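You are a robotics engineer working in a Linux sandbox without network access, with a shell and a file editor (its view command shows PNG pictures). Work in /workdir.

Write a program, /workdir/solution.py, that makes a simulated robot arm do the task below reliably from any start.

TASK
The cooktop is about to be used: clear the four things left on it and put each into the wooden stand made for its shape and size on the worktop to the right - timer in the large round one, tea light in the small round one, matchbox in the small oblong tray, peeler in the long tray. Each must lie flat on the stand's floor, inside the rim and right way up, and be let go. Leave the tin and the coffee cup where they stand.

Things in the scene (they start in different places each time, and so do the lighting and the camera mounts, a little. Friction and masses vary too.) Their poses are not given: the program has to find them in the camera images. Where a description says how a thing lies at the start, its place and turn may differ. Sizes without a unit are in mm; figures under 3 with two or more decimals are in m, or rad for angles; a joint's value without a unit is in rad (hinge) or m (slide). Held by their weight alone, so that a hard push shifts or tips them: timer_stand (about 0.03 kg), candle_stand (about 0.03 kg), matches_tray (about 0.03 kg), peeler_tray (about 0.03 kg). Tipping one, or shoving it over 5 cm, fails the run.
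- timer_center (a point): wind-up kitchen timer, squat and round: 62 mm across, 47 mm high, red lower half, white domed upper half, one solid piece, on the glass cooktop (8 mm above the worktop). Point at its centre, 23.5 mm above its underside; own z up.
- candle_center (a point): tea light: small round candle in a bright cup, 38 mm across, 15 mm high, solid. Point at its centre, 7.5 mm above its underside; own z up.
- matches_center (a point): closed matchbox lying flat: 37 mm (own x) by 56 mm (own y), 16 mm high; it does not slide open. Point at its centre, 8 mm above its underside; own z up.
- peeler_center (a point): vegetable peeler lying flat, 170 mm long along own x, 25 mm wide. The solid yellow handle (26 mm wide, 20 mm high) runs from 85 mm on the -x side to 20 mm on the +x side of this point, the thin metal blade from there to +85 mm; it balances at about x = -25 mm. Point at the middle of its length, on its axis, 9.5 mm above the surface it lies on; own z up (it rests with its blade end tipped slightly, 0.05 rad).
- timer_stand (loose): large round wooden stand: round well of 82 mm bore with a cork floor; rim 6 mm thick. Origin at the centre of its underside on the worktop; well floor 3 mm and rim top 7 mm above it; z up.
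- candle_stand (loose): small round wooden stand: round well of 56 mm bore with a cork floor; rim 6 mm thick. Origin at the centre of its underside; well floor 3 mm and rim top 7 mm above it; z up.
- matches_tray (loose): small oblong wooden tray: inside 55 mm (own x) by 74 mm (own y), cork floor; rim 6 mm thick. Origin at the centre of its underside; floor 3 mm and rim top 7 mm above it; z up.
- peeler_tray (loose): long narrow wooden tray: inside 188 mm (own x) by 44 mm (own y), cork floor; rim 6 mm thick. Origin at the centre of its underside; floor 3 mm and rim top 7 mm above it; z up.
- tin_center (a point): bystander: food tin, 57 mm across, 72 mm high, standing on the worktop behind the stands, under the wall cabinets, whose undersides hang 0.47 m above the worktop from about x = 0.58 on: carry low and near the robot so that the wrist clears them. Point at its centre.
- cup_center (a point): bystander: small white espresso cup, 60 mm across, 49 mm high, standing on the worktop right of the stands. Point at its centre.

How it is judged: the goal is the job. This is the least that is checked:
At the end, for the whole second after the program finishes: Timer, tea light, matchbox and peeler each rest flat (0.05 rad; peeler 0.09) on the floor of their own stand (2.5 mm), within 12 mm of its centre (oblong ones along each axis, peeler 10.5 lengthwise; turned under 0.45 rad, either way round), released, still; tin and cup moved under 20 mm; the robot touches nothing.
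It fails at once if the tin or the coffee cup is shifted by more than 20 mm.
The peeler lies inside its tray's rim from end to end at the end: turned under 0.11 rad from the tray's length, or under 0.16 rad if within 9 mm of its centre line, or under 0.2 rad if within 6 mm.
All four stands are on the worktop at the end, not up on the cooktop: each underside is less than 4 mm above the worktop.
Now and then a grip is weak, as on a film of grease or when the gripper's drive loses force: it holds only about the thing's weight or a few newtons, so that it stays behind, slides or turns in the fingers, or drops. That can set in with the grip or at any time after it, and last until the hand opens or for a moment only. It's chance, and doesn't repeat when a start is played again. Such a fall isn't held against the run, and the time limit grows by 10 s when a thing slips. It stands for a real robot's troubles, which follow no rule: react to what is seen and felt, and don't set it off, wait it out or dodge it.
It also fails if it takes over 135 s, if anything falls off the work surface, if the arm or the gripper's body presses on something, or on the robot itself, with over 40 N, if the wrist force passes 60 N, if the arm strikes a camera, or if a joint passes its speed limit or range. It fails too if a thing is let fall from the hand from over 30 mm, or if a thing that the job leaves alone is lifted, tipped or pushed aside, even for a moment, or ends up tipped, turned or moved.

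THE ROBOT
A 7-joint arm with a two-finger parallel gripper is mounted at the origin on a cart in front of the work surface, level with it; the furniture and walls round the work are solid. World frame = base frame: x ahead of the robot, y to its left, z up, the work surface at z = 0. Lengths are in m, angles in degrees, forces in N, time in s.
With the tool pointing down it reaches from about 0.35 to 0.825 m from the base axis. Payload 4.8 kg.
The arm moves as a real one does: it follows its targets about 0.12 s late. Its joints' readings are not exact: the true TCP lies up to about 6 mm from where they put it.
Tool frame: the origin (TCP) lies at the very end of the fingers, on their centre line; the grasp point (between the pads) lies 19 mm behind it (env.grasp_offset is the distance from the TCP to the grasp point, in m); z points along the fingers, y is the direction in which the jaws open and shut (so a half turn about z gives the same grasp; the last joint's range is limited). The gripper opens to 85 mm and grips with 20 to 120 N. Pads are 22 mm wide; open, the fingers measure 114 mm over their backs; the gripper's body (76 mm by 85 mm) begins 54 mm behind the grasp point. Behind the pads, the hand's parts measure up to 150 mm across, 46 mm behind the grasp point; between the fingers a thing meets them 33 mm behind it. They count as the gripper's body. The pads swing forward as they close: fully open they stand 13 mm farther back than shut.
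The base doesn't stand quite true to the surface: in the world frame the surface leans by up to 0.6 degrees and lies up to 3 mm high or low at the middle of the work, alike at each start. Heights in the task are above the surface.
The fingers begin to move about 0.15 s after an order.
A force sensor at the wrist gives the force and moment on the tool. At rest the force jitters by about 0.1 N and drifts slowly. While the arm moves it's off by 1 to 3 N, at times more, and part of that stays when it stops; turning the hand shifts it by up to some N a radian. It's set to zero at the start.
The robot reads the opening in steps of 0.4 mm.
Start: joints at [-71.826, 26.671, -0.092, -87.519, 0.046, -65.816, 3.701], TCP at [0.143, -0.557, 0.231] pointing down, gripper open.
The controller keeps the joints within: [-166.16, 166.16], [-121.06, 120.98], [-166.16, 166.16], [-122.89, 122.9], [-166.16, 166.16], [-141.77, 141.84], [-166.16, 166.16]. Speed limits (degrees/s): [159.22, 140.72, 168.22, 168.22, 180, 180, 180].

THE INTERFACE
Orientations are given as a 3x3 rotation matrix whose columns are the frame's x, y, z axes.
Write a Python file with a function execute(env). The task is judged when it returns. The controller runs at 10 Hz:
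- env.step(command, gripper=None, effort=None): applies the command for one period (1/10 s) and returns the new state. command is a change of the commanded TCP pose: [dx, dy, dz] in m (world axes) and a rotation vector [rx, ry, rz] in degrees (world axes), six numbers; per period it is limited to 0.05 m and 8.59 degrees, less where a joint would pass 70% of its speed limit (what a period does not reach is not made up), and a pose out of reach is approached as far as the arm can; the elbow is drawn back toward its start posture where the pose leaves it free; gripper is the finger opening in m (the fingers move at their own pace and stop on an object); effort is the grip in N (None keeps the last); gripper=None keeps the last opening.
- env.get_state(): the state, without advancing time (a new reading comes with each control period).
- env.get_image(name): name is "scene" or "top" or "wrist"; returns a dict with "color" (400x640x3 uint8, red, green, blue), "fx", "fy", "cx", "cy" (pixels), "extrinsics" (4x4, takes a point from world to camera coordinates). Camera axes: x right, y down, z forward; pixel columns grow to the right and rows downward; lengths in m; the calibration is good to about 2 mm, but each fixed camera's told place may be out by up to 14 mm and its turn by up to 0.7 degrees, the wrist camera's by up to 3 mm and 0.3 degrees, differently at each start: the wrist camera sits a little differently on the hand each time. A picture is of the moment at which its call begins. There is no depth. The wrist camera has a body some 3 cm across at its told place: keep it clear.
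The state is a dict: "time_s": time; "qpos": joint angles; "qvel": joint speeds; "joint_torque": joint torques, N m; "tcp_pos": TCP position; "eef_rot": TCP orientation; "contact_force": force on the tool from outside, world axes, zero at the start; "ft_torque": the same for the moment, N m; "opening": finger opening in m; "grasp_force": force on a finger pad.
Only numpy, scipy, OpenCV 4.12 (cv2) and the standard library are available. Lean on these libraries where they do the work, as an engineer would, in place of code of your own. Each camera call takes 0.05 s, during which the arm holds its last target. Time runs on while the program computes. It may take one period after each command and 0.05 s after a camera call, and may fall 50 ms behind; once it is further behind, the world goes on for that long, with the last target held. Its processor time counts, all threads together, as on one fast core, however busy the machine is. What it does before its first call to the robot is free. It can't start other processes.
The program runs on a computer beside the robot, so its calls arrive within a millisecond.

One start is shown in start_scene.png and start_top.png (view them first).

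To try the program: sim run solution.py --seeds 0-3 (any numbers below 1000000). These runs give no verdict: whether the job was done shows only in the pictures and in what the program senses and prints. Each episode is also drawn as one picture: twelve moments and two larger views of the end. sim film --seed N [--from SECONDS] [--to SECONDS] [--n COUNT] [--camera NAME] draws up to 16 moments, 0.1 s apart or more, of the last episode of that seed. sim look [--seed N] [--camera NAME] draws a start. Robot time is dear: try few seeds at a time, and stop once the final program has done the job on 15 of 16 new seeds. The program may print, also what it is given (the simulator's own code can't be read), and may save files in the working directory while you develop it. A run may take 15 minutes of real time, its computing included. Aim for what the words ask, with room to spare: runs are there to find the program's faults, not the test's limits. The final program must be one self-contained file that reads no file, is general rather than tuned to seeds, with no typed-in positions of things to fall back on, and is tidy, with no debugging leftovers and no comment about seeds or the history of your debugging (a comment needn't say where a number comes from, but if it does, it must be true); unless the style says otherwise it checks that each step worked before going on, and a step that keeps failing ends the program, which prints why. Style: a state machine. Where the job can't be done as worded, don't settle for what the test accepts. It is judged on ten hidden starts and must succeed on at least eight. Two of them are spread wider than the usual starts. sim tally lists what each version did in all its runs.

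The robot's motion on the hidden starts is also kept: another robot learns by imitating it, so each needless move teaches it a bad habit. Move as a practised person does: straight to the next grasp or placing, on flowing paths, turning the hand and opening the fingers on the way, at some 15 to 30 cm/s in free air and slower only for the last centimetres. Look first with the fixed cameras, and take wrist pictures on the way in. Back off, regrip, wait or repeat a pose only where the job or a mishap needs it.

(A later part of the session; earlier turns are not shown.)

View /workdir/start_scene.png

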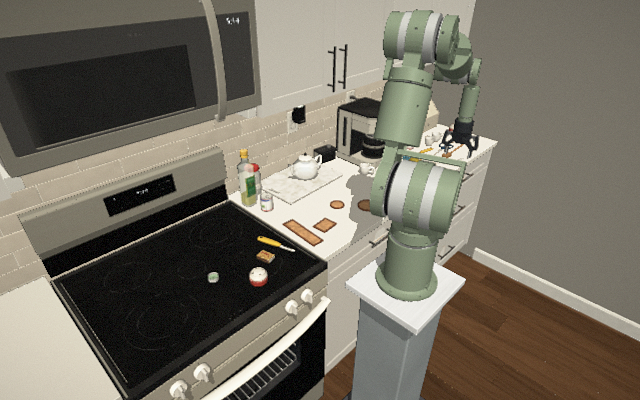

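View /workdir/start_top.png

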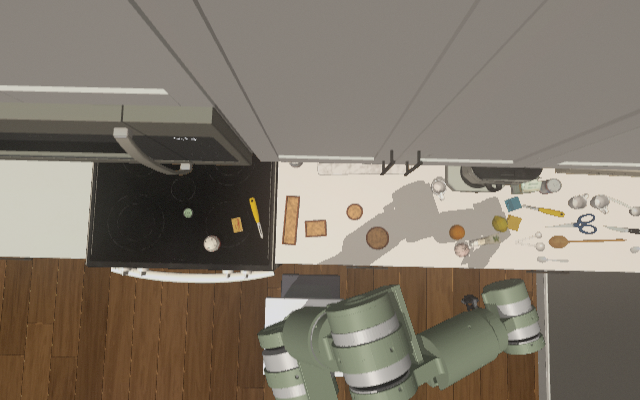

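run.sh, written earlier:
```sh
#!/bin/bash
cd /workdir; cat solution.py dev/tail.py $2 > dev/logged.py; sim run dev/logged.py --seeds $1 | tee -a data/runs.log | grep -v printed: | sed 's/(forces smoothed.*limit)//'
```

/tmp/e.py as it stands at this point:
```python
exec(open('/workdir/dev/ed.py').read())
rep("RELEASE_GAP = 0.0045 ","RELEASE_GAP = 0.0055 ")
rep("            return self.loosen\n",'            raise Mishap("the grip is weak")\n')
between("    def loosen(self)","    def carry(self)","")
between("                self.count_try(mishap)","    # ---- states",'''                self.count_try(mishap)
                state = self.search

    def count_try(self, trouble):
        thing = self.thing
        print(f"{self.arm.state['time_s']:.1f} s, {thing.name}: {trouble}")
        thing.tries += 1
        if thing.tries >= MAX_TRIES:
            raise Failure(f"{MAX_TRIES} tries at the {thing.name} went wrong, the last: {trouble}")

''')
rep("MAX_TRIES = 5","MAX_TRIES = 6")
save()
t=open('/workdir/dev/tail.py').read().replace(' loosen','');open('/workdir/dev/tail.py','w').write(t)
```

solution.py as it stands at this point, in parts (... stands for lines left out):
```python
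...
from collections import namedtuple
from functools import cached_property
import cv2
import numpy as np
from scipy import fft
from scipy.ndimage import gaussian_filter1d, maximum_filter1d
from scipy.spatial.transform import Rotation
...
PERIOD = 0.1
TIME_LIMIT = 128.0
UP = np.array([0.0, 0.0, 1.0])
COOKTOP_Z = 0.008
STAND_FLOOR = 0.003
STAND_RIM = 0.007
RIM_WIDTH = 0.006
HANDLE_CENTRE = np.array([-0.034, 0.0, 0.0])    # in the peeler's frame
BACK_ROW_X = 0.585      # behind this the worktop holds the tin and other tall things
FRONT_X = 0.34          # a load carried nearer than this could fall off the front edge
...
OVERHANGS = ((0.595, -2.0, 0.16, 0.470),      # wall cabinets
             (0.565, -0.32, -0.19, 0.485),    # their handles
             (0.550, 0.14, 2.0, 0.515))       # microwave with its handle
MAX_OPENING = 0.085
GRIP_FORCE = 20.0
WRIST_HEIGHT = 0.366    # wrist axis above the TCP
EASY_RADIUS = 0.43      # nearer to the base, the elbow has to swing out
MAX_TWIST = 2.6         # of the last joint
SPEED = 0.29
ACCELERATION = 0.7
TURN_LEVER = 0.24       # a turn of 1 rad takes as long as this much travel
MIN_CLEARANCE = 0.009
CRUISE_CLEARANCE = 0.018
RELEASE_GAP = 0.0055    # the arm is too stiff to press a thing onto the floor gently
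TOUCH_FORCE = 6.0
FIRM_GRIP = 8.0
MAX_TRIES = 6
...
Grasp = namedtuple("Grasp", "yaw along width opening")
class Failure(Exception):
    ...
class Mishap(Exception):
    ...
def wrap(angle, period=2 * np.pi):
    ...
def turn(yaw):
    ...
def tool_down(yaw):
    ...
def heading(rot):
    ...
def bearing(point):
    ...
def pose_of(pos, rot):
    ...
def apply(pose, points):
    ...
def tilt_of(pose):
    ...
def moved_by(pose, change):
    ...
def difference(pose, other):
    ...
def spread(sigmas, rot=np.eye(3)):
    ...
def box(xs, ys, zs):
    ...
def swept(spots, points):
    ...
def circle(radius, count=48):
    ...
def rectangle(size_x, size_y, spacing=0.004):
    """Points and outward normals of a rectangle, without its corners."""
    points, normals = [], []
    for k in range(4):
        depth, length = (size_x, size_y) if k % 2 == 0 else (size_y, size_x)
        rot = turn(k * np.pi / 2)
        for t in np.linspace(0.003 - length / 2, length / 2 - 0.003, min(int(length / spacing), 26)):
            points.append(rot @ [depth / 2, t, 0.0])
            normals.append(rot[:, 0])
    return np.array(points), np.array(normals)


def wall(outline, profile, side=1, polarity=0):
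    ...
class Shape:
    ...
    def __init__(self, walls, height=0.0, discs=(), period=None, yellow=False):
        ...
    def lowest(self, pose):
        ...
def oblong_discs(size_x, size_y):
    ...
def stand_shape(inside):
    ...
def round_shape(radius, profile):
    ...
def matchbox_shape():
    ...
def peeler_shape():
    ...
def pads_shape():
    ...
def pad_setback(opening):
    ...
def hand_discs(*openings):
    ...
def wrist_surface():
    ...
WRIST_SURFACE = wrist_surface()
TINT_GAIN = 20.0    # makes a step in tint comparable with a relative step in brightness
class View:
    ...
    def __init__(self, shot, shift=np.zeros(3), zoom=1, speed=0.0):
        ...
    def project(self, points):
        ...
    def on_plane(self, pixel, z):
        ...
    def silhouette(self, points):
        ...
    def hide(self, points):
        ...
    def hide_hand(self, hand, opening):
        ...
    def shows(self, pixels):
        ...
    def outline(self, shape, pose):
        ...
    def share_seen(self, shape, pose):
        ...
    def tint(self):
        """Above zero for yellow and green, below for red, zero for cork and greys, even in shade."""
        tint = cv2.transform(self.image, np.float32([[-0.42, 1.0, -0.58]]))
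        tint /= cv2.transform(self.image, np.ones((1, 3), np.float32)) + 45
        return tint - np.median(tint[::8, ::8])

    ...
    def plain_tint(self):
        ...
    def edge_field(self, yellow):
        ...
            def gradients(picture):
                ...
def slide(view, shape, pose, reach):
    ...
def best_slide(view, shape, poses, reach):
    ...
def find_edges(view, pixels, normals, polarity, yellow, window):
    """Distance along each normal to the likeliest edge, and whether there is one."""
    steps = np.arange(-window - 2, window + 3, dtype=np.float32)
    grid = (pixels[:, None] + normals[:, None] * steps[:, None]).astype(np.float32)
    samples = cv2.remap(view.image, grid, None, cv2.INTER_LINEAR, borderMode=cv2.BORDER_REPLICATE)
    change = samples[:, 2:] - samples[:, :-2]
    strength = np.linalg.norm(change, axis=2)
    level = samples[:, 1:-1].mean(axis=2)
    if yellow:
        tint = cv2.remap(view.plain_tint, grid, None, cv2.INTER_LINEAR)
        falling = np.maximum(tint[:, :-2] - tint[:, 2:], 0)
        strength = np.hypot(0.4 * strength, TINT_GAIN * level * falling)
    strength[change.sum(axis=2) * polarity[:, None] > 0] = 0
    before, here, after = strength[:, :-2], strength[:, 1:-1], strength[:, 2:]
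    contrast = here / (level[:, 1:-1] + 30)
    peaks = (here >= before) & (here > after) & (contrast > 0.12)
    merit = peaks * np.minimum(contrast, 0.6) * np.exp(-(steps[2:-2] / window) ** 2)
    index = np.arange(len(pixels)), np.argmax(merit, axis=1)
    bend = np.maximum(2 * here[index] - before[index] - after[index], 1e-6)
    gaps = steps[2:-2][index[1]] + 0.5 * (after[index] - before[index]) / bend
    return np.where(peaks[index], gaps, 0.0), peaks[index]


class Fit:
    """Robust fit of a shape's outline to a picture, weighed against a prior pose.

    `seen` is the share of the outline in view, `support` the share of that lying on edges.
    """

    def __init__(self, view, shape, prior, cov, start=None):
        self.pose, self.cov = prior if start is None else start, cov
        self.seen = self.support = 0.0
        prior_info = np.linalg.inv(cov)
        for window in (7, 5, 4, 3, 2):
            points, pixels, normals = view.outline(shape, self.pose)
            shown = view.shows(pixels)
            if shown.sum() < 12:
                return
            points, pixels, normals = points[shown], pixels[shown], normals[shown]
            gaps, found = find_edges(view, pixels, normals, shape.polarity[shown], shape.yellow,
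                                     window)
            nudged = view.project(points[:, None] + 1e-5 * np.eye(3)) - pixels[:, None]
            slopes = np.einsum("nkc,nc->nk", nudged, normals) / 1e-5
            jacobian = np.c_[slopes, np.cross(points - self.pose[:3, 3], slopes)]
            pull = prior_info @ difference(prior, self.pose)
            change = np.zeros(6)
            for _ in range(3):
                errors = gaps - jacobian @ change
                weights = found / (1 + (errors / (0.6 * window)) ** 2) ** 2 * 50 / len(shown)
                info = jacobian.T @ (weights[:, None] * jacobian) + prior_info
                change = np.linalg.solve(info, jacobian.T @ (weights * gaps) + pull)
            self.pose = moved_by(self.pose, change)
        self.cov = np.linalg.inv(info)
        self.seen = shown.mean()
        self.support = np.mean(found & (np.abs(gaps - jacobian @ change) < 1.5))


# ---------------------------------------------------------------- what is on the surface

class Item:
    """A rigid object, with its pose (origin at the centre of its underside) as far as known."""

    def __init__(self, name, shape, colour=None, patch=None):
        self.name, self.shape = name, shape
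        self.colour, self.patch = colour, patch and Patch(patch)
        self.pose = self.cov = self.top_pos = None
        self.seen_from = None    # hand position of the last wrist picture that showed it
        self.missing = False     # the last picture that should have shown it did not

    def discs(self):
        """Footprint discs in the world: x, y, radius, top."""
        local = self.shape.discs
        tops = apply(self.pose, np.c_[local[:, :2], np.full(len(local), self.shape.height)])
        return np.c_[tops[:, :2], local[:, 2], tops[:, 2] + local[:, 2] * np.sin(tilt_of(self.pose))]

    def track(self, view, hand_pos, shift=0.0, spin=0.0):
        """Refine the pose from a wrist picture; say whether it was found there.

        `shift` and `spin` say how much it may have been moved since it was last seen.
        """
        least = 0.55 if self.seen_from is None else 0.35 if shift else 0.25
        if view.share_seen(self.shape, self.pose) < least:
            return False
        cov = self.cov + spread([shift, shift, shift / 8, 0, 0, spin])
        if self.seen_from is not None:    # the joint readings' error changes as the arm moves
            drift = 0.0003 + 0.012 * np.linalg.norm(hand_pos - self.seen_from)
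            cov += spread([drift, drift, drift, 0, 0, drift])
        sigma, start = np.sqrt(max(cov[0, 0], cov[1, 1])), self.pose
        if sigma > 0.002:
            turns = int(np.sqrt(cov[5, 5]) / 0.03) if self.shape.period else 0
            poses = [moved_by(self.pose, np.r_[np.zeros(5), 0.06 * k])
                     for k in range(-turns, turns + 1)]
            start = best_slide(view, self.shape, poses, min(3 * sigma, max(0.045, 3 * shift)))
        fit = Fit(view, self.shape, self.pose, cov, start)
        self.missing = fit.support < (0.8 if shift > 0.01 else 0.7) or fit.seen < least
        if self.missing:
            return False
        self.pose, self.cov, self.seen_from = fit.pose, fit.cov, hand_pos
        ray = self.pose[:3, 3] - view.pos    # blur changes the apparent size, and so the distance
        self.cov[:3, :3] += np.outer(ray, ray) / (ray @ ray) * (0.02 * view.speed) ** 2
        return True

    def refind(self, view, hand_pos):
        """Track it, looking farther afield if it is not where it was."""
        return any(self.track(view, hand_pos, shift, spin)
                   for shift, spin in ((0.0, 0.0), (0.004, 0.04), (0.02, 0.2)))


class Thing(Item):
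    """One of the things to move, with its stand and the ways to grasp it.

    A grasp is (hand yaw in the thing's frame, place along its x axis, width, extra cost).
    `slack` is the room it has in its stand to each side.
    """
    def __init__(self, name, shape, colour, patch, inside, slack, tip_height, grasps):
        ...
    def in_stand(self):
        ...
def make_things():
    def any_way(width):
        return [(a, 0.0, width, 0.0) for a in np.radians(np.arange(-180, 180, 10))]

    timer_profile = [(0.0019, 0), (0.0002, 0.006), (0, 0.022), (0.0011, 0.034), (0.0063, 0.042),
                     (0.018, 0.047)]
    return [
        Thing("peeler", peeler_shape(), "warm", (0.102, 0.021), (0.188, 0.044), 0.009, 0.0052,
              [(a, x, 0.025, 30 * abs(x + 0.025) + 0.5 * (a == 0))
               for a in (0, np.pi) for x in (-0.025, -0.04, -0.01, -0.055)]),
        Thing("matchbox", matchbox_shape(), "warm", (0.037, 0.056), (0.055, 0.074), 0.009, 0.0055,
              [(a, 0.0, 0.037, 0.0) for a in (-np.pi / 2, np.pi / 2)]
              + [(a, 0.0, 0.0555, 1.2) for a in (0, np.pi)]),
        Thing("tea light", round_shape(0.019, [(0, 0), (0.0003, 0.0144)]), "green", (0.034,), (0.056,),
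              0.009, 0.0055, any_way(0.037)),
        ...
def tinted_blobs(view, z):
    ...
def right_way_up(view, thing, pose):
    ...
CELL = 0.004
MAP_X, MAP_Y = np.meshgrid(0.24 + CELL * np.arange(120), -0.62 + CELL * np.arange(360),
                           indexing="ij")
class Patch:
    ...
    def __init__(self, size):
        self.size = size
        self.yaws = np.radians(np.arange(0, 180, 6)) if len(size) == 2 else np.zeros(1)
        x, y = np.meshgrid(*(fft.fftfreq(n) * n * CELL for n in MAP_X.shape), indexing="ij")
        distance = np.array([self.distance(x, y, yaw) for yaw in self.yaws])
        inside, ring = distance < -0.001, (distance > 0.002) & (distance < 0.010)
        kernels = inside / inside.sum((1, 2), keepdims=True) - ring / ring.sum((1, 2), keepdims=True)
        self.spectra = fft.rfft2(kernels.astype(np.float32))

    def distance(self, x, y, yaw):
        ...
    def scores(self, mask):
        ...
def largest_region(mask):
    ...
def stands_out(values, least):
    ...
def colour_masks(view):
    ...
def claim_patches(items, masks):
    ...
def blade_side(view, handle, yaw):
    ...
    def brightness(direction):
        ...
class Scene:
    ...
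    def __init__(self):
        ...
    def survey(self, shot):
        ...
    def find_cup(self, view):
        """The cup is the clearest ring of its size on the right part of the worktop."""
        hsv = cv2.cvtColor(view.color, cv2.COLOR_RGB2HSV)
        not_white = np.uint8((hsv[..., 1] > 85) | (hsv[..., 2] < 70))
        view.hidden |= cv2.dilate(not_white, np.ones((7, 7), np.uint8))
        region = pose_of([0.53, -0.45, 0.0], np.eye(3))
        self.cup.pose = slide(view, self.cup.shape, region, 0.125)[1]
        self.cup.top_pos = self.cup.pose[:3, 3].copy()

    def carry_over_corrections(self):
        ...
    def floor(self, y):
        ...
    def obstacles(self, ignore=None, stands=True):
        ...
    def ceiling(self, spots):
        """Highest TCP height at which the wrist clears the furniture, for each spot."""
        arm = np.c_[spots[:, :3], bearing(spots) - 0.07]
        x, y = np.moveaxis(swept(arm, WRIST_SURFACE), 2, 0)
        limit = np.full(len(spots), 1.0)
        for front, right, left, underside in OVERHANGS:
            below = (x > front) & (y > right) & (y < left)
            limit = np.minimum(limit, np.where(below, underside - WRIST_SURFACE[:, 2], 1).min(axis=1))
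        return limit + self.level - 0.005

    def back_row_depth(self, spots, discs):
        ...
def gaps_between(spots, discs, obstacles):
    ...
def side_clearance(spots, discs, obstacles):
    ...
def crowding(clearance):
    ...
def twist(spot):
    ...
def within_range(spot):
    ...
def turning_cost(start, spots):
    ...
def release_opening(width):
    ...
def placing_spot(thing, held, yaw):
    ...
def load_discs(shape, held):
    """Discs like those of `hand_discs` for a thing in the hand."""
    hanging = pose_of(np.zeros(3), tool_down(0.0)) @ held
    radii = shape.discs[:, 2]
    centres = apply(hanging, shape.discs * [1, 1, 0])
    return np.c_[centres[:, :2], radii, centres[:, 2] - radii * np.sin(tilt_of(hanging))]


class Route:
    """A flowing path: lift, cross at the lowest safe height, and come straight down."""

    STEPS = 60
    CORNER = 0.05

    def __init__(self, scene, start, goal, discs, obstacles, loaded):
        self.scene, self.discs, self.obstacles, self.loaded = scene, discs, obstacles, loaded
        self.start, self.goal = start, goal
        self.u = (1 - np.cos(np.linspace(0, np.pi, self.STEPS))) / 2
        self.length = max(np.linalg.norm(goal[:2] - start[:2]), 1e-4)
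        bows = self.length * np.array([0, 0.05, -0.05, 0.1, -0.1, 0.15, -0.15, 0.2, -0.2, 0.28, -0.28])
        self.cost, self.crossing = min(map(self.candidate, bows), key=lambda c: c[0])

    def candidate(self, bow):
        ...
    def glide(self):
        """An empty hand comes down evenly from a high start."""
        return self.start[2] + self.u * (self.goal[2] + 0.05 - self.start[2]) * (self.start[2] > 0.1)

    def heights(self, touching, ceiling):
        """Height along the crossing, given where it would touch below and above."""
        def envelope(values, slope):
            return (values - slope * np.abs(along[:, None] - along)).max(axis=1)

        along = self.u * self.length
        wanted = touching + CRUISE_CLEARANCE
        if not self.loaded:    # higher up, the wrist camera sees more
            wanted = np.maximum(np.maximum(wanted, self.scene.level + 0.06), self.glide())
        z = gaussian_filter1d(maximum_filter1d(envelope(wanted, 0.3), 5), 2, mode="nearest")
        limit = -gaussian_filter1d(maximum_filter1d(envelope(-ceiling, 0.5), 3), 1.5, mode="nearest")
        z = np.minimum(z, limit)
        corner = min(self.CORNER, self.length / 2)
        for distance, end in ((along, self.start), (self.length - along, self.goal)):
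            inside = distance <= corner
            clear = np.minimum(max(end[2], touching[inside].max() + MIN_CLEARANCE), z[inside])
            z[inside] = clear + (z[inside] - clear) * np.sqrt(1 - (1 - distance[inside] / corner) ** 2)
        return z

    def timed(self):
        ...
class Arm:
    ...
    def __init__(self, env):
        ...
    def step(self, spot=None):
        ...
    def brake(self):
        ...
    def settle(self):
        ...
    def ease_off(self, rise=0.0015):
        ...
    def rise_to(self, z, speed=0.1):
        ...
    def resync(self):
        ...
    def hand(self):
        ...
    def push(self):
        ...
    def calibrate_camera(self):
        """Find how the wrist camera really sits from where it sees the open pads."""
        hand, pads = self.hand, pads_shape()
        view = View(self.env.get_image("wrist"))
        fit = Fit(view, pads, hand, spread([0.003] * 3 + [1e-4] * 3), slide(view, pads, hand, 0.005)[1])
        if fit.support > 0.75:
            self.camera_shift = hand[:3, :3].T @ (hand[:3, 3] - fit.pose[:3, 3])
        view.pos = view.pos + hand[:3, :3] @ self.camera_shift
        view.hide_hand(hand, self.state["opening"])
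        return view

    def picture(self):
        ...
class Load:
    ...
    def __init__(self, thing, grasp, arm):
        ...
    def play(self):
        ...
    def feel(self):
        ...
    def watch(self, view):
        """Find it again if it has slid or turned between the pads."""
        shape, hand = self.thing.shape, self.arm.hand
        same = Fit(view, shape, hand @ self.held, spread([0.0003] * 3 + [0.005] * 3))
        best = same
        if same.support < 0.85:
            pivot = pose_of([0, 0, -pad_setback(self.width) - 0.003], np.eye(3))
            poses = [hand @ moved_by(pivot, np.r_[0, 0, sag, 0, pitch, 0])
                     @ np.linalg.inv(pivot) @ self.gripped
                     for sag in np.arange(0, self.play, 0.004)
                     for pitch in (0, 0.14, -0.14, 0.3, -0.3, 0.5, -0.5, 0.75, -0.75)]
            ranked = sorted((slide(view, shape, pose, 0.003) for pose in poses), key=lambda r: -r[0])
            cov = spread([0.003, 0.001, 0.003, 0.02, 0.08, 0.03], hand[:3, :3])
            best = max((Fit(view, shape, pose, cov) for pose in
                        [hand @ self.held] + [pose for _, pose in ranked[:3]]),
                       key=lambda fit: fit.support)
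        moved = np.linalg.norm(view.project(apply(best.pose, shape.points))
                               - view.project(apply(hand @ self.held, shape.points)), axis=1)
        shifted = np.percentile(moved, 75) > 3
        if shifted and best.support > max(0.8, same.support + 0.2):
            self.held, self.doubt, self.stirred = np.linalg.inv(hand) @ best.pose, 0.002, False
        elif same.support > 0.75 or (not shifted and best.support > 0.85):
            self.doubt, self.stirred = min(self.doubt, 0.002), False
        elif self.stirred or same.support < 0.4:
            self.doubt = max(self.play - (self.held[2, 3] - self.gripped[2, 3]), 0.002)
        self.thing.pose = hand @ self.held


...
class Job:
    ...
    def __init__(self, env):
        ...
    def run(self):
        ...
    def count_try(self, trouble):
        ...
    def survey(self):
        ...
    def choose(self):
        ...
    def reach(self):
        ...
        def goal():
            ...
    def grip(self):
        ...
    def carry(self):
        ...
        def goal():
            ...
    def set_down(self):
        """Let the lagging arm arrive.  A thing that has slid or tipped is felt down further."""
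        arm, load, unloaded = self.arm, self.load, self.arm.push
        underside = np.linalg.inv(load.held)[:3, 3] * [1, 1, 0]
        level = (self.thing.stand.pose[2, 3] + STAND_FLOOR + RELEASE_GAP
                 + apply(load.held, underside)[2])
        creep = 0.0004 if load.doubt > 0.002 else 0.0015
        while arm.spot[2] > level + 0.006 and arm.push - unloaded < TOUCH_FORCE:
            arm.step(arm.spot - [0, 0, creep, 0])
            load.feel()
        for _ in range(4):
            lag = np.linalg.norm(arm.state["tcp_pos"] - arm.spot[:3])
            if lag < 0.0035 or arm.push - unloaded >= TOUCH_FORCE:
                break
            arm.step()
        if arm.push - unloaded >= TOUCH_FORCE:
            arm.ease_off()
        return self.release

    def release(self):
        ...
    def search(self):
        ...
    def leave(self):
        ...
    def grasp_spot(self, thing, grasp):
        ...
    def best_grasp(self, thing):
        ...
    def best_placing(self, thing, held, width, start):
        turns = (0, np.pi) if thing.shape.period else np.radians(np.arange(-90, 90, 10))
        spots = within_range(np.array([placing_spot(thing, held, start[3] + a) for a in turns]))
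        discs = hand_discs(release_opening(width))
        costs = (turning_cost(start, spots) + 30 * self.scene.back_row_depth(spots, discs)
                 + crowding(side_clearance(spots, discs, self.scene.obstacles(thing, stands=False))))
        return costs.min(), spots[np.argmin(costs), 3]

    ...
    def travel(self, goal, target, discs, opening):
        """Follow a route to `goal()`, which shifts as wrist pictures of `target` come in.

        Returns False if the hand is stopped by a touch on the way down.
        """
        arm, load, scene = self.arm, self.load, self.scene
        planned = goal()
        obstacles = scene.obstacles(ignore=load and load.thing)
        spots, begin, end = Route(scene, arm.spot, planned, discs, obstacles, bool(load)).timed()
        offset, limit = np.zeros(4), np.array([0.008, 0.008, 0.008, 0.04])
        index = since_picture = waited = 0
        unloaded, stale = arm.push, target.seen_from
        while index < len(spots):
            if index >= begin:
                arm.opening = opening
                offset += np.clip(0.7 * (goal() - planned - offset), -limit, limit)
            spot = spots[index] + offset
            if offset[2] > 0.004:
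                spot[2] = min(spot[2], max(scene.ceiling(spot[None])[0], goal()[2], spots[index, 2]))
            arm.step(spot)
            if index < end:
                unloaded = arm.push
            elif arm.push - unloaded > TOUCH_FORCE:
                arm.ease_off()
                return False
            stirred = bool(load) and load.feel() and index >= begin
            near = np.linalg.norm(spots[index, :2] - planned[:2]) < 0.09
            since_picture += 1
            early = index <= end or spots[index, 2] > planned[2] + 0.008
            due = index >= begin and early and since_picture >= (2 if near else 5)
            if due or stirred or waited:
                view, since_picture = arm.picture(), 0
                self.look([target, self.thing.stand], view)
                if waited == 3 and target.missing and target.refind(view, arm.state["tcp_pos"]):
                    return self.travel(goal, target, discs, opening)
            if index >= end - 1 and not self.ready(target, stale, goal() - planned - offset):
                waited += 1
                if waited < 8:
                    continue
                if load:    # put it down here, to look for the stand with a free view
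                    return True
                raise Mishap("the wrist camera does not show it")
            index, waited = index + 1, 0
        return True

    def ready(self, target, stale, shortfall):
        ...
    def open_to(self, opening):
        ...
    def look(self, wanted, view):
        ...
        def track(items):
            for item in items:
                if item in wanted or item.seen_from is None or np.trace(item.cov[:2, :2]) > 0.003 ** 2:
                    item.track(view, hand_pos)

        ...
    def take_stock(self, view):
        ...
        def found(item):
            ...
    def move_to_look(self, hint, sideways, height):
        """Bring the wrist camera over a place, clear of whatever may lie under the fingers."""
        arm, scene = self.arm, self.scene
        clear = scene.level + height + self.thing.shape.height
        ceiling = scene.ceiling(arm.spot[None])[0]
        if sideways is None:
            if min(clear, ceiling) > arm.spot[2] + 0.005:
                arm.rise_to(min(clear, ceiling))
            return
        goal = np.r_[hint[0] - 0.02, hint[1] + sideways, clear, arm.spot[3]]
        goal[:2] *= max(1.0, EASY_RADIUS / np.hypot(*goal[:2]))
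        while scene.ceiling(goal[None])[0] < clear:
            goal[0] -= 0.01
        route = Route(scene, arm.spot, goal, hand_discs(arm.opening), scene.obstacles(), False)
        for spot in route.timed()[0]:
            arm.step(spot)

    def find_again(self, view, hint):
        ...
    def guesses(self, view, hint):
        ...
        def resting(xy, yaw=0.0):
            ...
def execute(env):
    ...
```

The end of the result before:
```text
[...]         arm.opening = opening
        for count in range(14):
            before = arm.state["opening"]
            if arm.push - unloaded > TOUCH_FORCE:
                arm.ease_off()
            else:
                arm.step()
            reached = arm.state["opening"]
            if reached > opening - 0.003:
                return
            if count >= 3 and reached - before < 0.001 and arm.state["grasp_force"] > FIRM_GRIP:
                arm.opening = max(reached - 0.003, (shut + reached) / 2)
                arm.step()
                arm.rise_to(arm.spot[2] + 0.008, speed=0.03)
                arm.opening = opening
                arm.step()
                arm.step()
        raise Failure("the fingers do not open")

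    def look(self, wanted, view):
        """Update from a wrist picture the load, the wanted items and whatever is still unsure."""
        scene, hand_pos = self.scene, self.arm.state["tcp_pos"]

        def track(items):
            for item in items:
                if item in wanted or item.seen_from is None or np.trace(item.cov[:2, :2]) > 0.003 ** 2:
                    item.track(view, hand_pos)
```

```bash
cd /workdir && cat > /tmp/e.py <<'EOF'
exec(open('/workdir/dev/ed.py').read())
rep('''        for t in np.linspace(0.003 - length / 2, length / 2 - 0.003, min(int(length / spacing), 26)):
''','''        half = length / 2 - 0.003
        for t in np.linspace(-half, half, min(int(length / spacing), 26)):
''')
rep('"""Above zero for yellow and green, below for red, zero for cork and greys, even in shade."""','"""Positive for yellow and green, negative for red, zero for cork and greys."""')
rep('''        return np.c_[tops[:, :2], local[:, 2], tops[:, 2] + local[:, 2] * np.sin(tilt_of(self.pose))]
''','''        radii = local[:, 2]
        return np.c_[tops[:, :2], radii, tops[:, 2] + radii * np.sin(tilt_of(self.pose))]
''')
rep('''"green", (0.034,), (0.056,),
              0.009,''','''"green", (0.034,),
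              (0.056,), 0.009,''')
rep('''        kernels = inside / inside.sum((1, 2), keepdims=True) - ring / ring.sum((1, 2), keepdims=True)
        self.spectra = fft.rfft2(kernels.astype(np.float32))
''','''        inside, ring = (mask / mask.sum((1, 2), keepdims=True) for mask in (inside, ring))
        self.spectra = fft.rfft2((inside - ring).astype(np.float32))
''')
rep('''            limit = np.minimum(limit, np.where(below, underside - WRIST_SURFACE[:, 2], 1).min(axis=1))
''','''            room = np.where(below, underside - WRIST_SURFACE[:, 2], 1.0)
            limit = np.minimum(limit, room.min(axis=1))
''')
rep('''        bows = self.length * np.array([0, 0.05, -0.05, 0.1, -0.1, 0.15, -0.15, 0.2, -0.2, 0.28, -0.28])
''','''        bows = self.length * np.array(self.BOWS)
''')
rep('''    CORNER = 0.05
''','''    CORNER = 0.05
    BOWS = (0, 0.05, -0.05, 0.1, -0.1, 0.15, -0.15, 0.2, -0.2, 0.28, -0.28)    # sideways, by length
''')
rep('''        return self.start[2] + self.u * (self.goal[2] + 0.05 - self.start[2]) * (self.start[2] > 0.1)
''','''        top = self.start[2]
        return top + self.u * (self.goal[2] + 0.05 - top) * (top > 0.1)
''')
rep('''        limit = -gaussian_filter1d(maximum_filter1d(envelope(-ceiling, 0.5), 3), 1.5, mode="nearest")
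        z = np.minimum(z, limit)
''','''        limit = -maximum_filter1d(envelope(-ceiling, 0.5), 3)
        z = np.minimum(z, gaussian_filter1d(limit, 1.5, mode="nearest"))
''')
rep('''            z[inside] = clear + (z[inside] - clear) * np.sqrt(1 - (1 - distance[inside] / corner) ** 2)
''','''            arc = np.sqrt(1 - (1 - distance[inside] / corner) ** 2)
            z[inside] = clear + (z[inside] - clear) * arc
''')
rep('''        fit = Fit(view, pads, hand, spread([0.003] * 3 + [1e-4] * 3), slide(view, pads, hand, 0.005)[1])
''','''        start = slide(view, pads, hand, 0.005)[1]
        fit = Fit(view, pads, hand, spread([0.003] * 3 + [1e-4] * 3), start)
''')
rep('''            ranked = sorted((slide(view, shape, pose, 0.003) for pose in poses), key=lambda r: -r[0])
''','''            ranked = sorted((slide(view, shape, p, 0.003) for p in poses), key=lambda r: -r[0])
''')
rep('''        costs = (turning_cost(start, spots) + 30 * self.scene.back_row_depth(spots, discs)
                 + crowding(side_clearance(spots, discs, self.scene.obstacles(thing, stands=False))))
''','''        clearance = side_clearance(spots, discs, self.scene.obstacles(thing, stands=False))
        costs = (turning_cost(start, spots) + 30 * self.scene.back_row_depth(spots, discs)
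                 + crowding(clearance))
''')
rep('''                spot[2] = min(spot[2], max(scene.ceiling(spot[None])[0], goal()[2], spots[index, 2]))
''','''                highest = max(scene.ceiling(spot[None])[0], goal()[2], spots[index, 2])
                spot[2] = min(spot[2], highest)
''')
rep('''                if item in wanted or item.seen_from is None or np.trace(item.cov[:2, :2]) > 0.003 ** 2:
''','''                unsure = item.seen_from is None or np.trace(item.cov[:2, :2]) > 0.003 ** 2
                if unsure or item in wanted:
''')
rep('''        """The cup is the clearest ring of its size on the right part of the worktop."""''',
    '''        """The cup is the clearest ring of its size in a search region right of the stands."""''')
rep('''        """Bring the wrist camera over a place, clear of whatever may lie under the fingers."""''',
    '''        """Bring the wrist camera over a place, or just straight up if `sideways` is None."""''')
rep('''        """Let the lagging arm arrive.  A thing that has slid or tipped is felt down further."""''',
    '''        """Let the lagging arm arrive.  A thing that may have slid or tipped is lowered by feel."""''')
rep('''    `slack` is the room it has in its stand to each side.
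''','''    `slack` is the room it has in its stand to each side, and `tip_height` is how far above
    its underside the finger ends take it.
''')
rep('''    """A rigid object, with its pose (origin at the centre of its underside) as far as known."""
''','''    """A rigid object, with its pose (origin at the centre of its underside) as far as known.

    `colour` and `patch` describe it for the top camera, and `top_pos` is where that saw it.
    """
''')
save()
EOF
python3 /tmp/e.py; awk 'length>100{print FILENAME":"NR": "$0}' solution.py; dev/run.sh 100-103 | cut -c1-250
```

```text
seed 100: ran (31.87 s, 0.22 s of it while the program computed)
  peaks : {'wrist_N': 15.97, 'joint_speed': 0.25}
        8.8 tea light off   1.5  -3.4   5.2 yaw  -0.0 tilt 0.024 w 36.4 ['dz 7.0 F 0.2'] 
       15.5 matchbox  off  -0.2   1.8   3.1 yaw  -0.4 tilt 0.018 w 37.9 ['dz 6.0 F -0.1'] 
       21.4 peeler    off   2.3   0.1   3.9 yaw   0.4 tilt 0.019 w 24.2 ['dz 7.1 F -0.2'] 
       29.6 timer     off  -1.2  -3.8   3.8 yaw  -0.0 tilt 0.010 w 61.0 ['dz 4.5 F -1.9'] 
    30.5 s: all four things are in their stands
      log 917124 [(26.3, 'grip', 17), (26.4, 'carry', 14)]
seed 101: ran (33.26 s, 0.31 s of it while the program computed)
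  peaks : {'wrist_N': 6.81, 'joint_speed': 0.24}
        7.7 matchbox  off  -3.1  -3.7   7.1 yaw   0.4 tilt 0.029 w 37.9 ['dz 7.3 F -0.5'] 
       13.2 peeler    off   1.0  -0.4   3.3 yaw  -0.1 tilt 0.007 w 24.2 ['dz 6.6 F -0.3'] 
       22.0 tea light off   1.0   1.3   4.5 yaw   0.0 tilt 0.020 w 36.8 ['dz 7.2 F -0.4'] 
       31.0 timer     off   1.3   0.1   3.6 yaw  -0.0 tilt 0.009 w 61.4 ['dz 6.1 F -1.5'] 
    31.9 s: all four things are in their stands
      log 725986 []
seed 102: ran (34.12 s, 0.17 s of it while the program computed)
  peaks : {'wrist_N': 13.42, 'joint_speed': 0.33}
        8.2 matchbox  off  -1.5  -0.0   3.1 yaw   0.2 tilt 0.012 w 37.9 ['dz 5.2 F -1.0'] 
       16.6 tea light off   1.9  -1.1   3.1 yaw  -0.0 tilt 0.007 w 36.4 ['dz 7.5 F -0.0'] 
       25.2 peeler    off  -0.6   1.2   3.9 yaw   0.0 tilt 0.004 w 24.2 ['dz 8.6 F -0.7'] 
       32.1 timer     off  -3.6  -4.9   4.1 yaw  -0.0 tilt 0.004 w 61.0 ['dz 5.1 F -1.3'] slip [ 2.800e+00  2.000e-01  1.410e+01 -5.800e+00  2.179e+02  1.800e+00] doubt 2.0
    32.7 s: all four things are in their stands
      log 68200 [(28.1, 'grip', 13)]
seed 103: ran (31.59 s, 0.39 s of it while the program computed)
  peaks : {'wrist_N': 17.27, 'joint_speed': 0.48}
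        7.9 tea light off  -2.1  -0.2   4.3 yaw  -0.0 tilt 0.017 w 36.0 ['dz 5.5 F -0.6'] 
       14.0 matchbox  off   1.1   0.1   3.0 yaw   0.9 tilt 0.015 w 37.9 ['dz 4.3 F -0.7'] 
       22.2 peeler    off  -0.3  -0.4   2.5 yaw  -0.3 tilt 0.014 w 24.2 ['dz 7.4 F -1.1'] 
       29.6 timer     off   3.9  -3.2   3.8 yaw  -0.0 tilt 0.006 w 61.8 ['dz 6.6 F -1.7'] 
    30.2 s: all four things are in their stands
      log 370149 [(26.4, 'grip', 16)]
seed 100 drawn, picture: /workdir/pics/film_72_100.png
seed 101 drawn, picture: /workdir/pics/film_72_101.png
seed 102 drawn, picture: /workdir/pics/film_72_102.png
seed 103 drawn, picture: /workdir/pics/film_72_103.png
4 run
```

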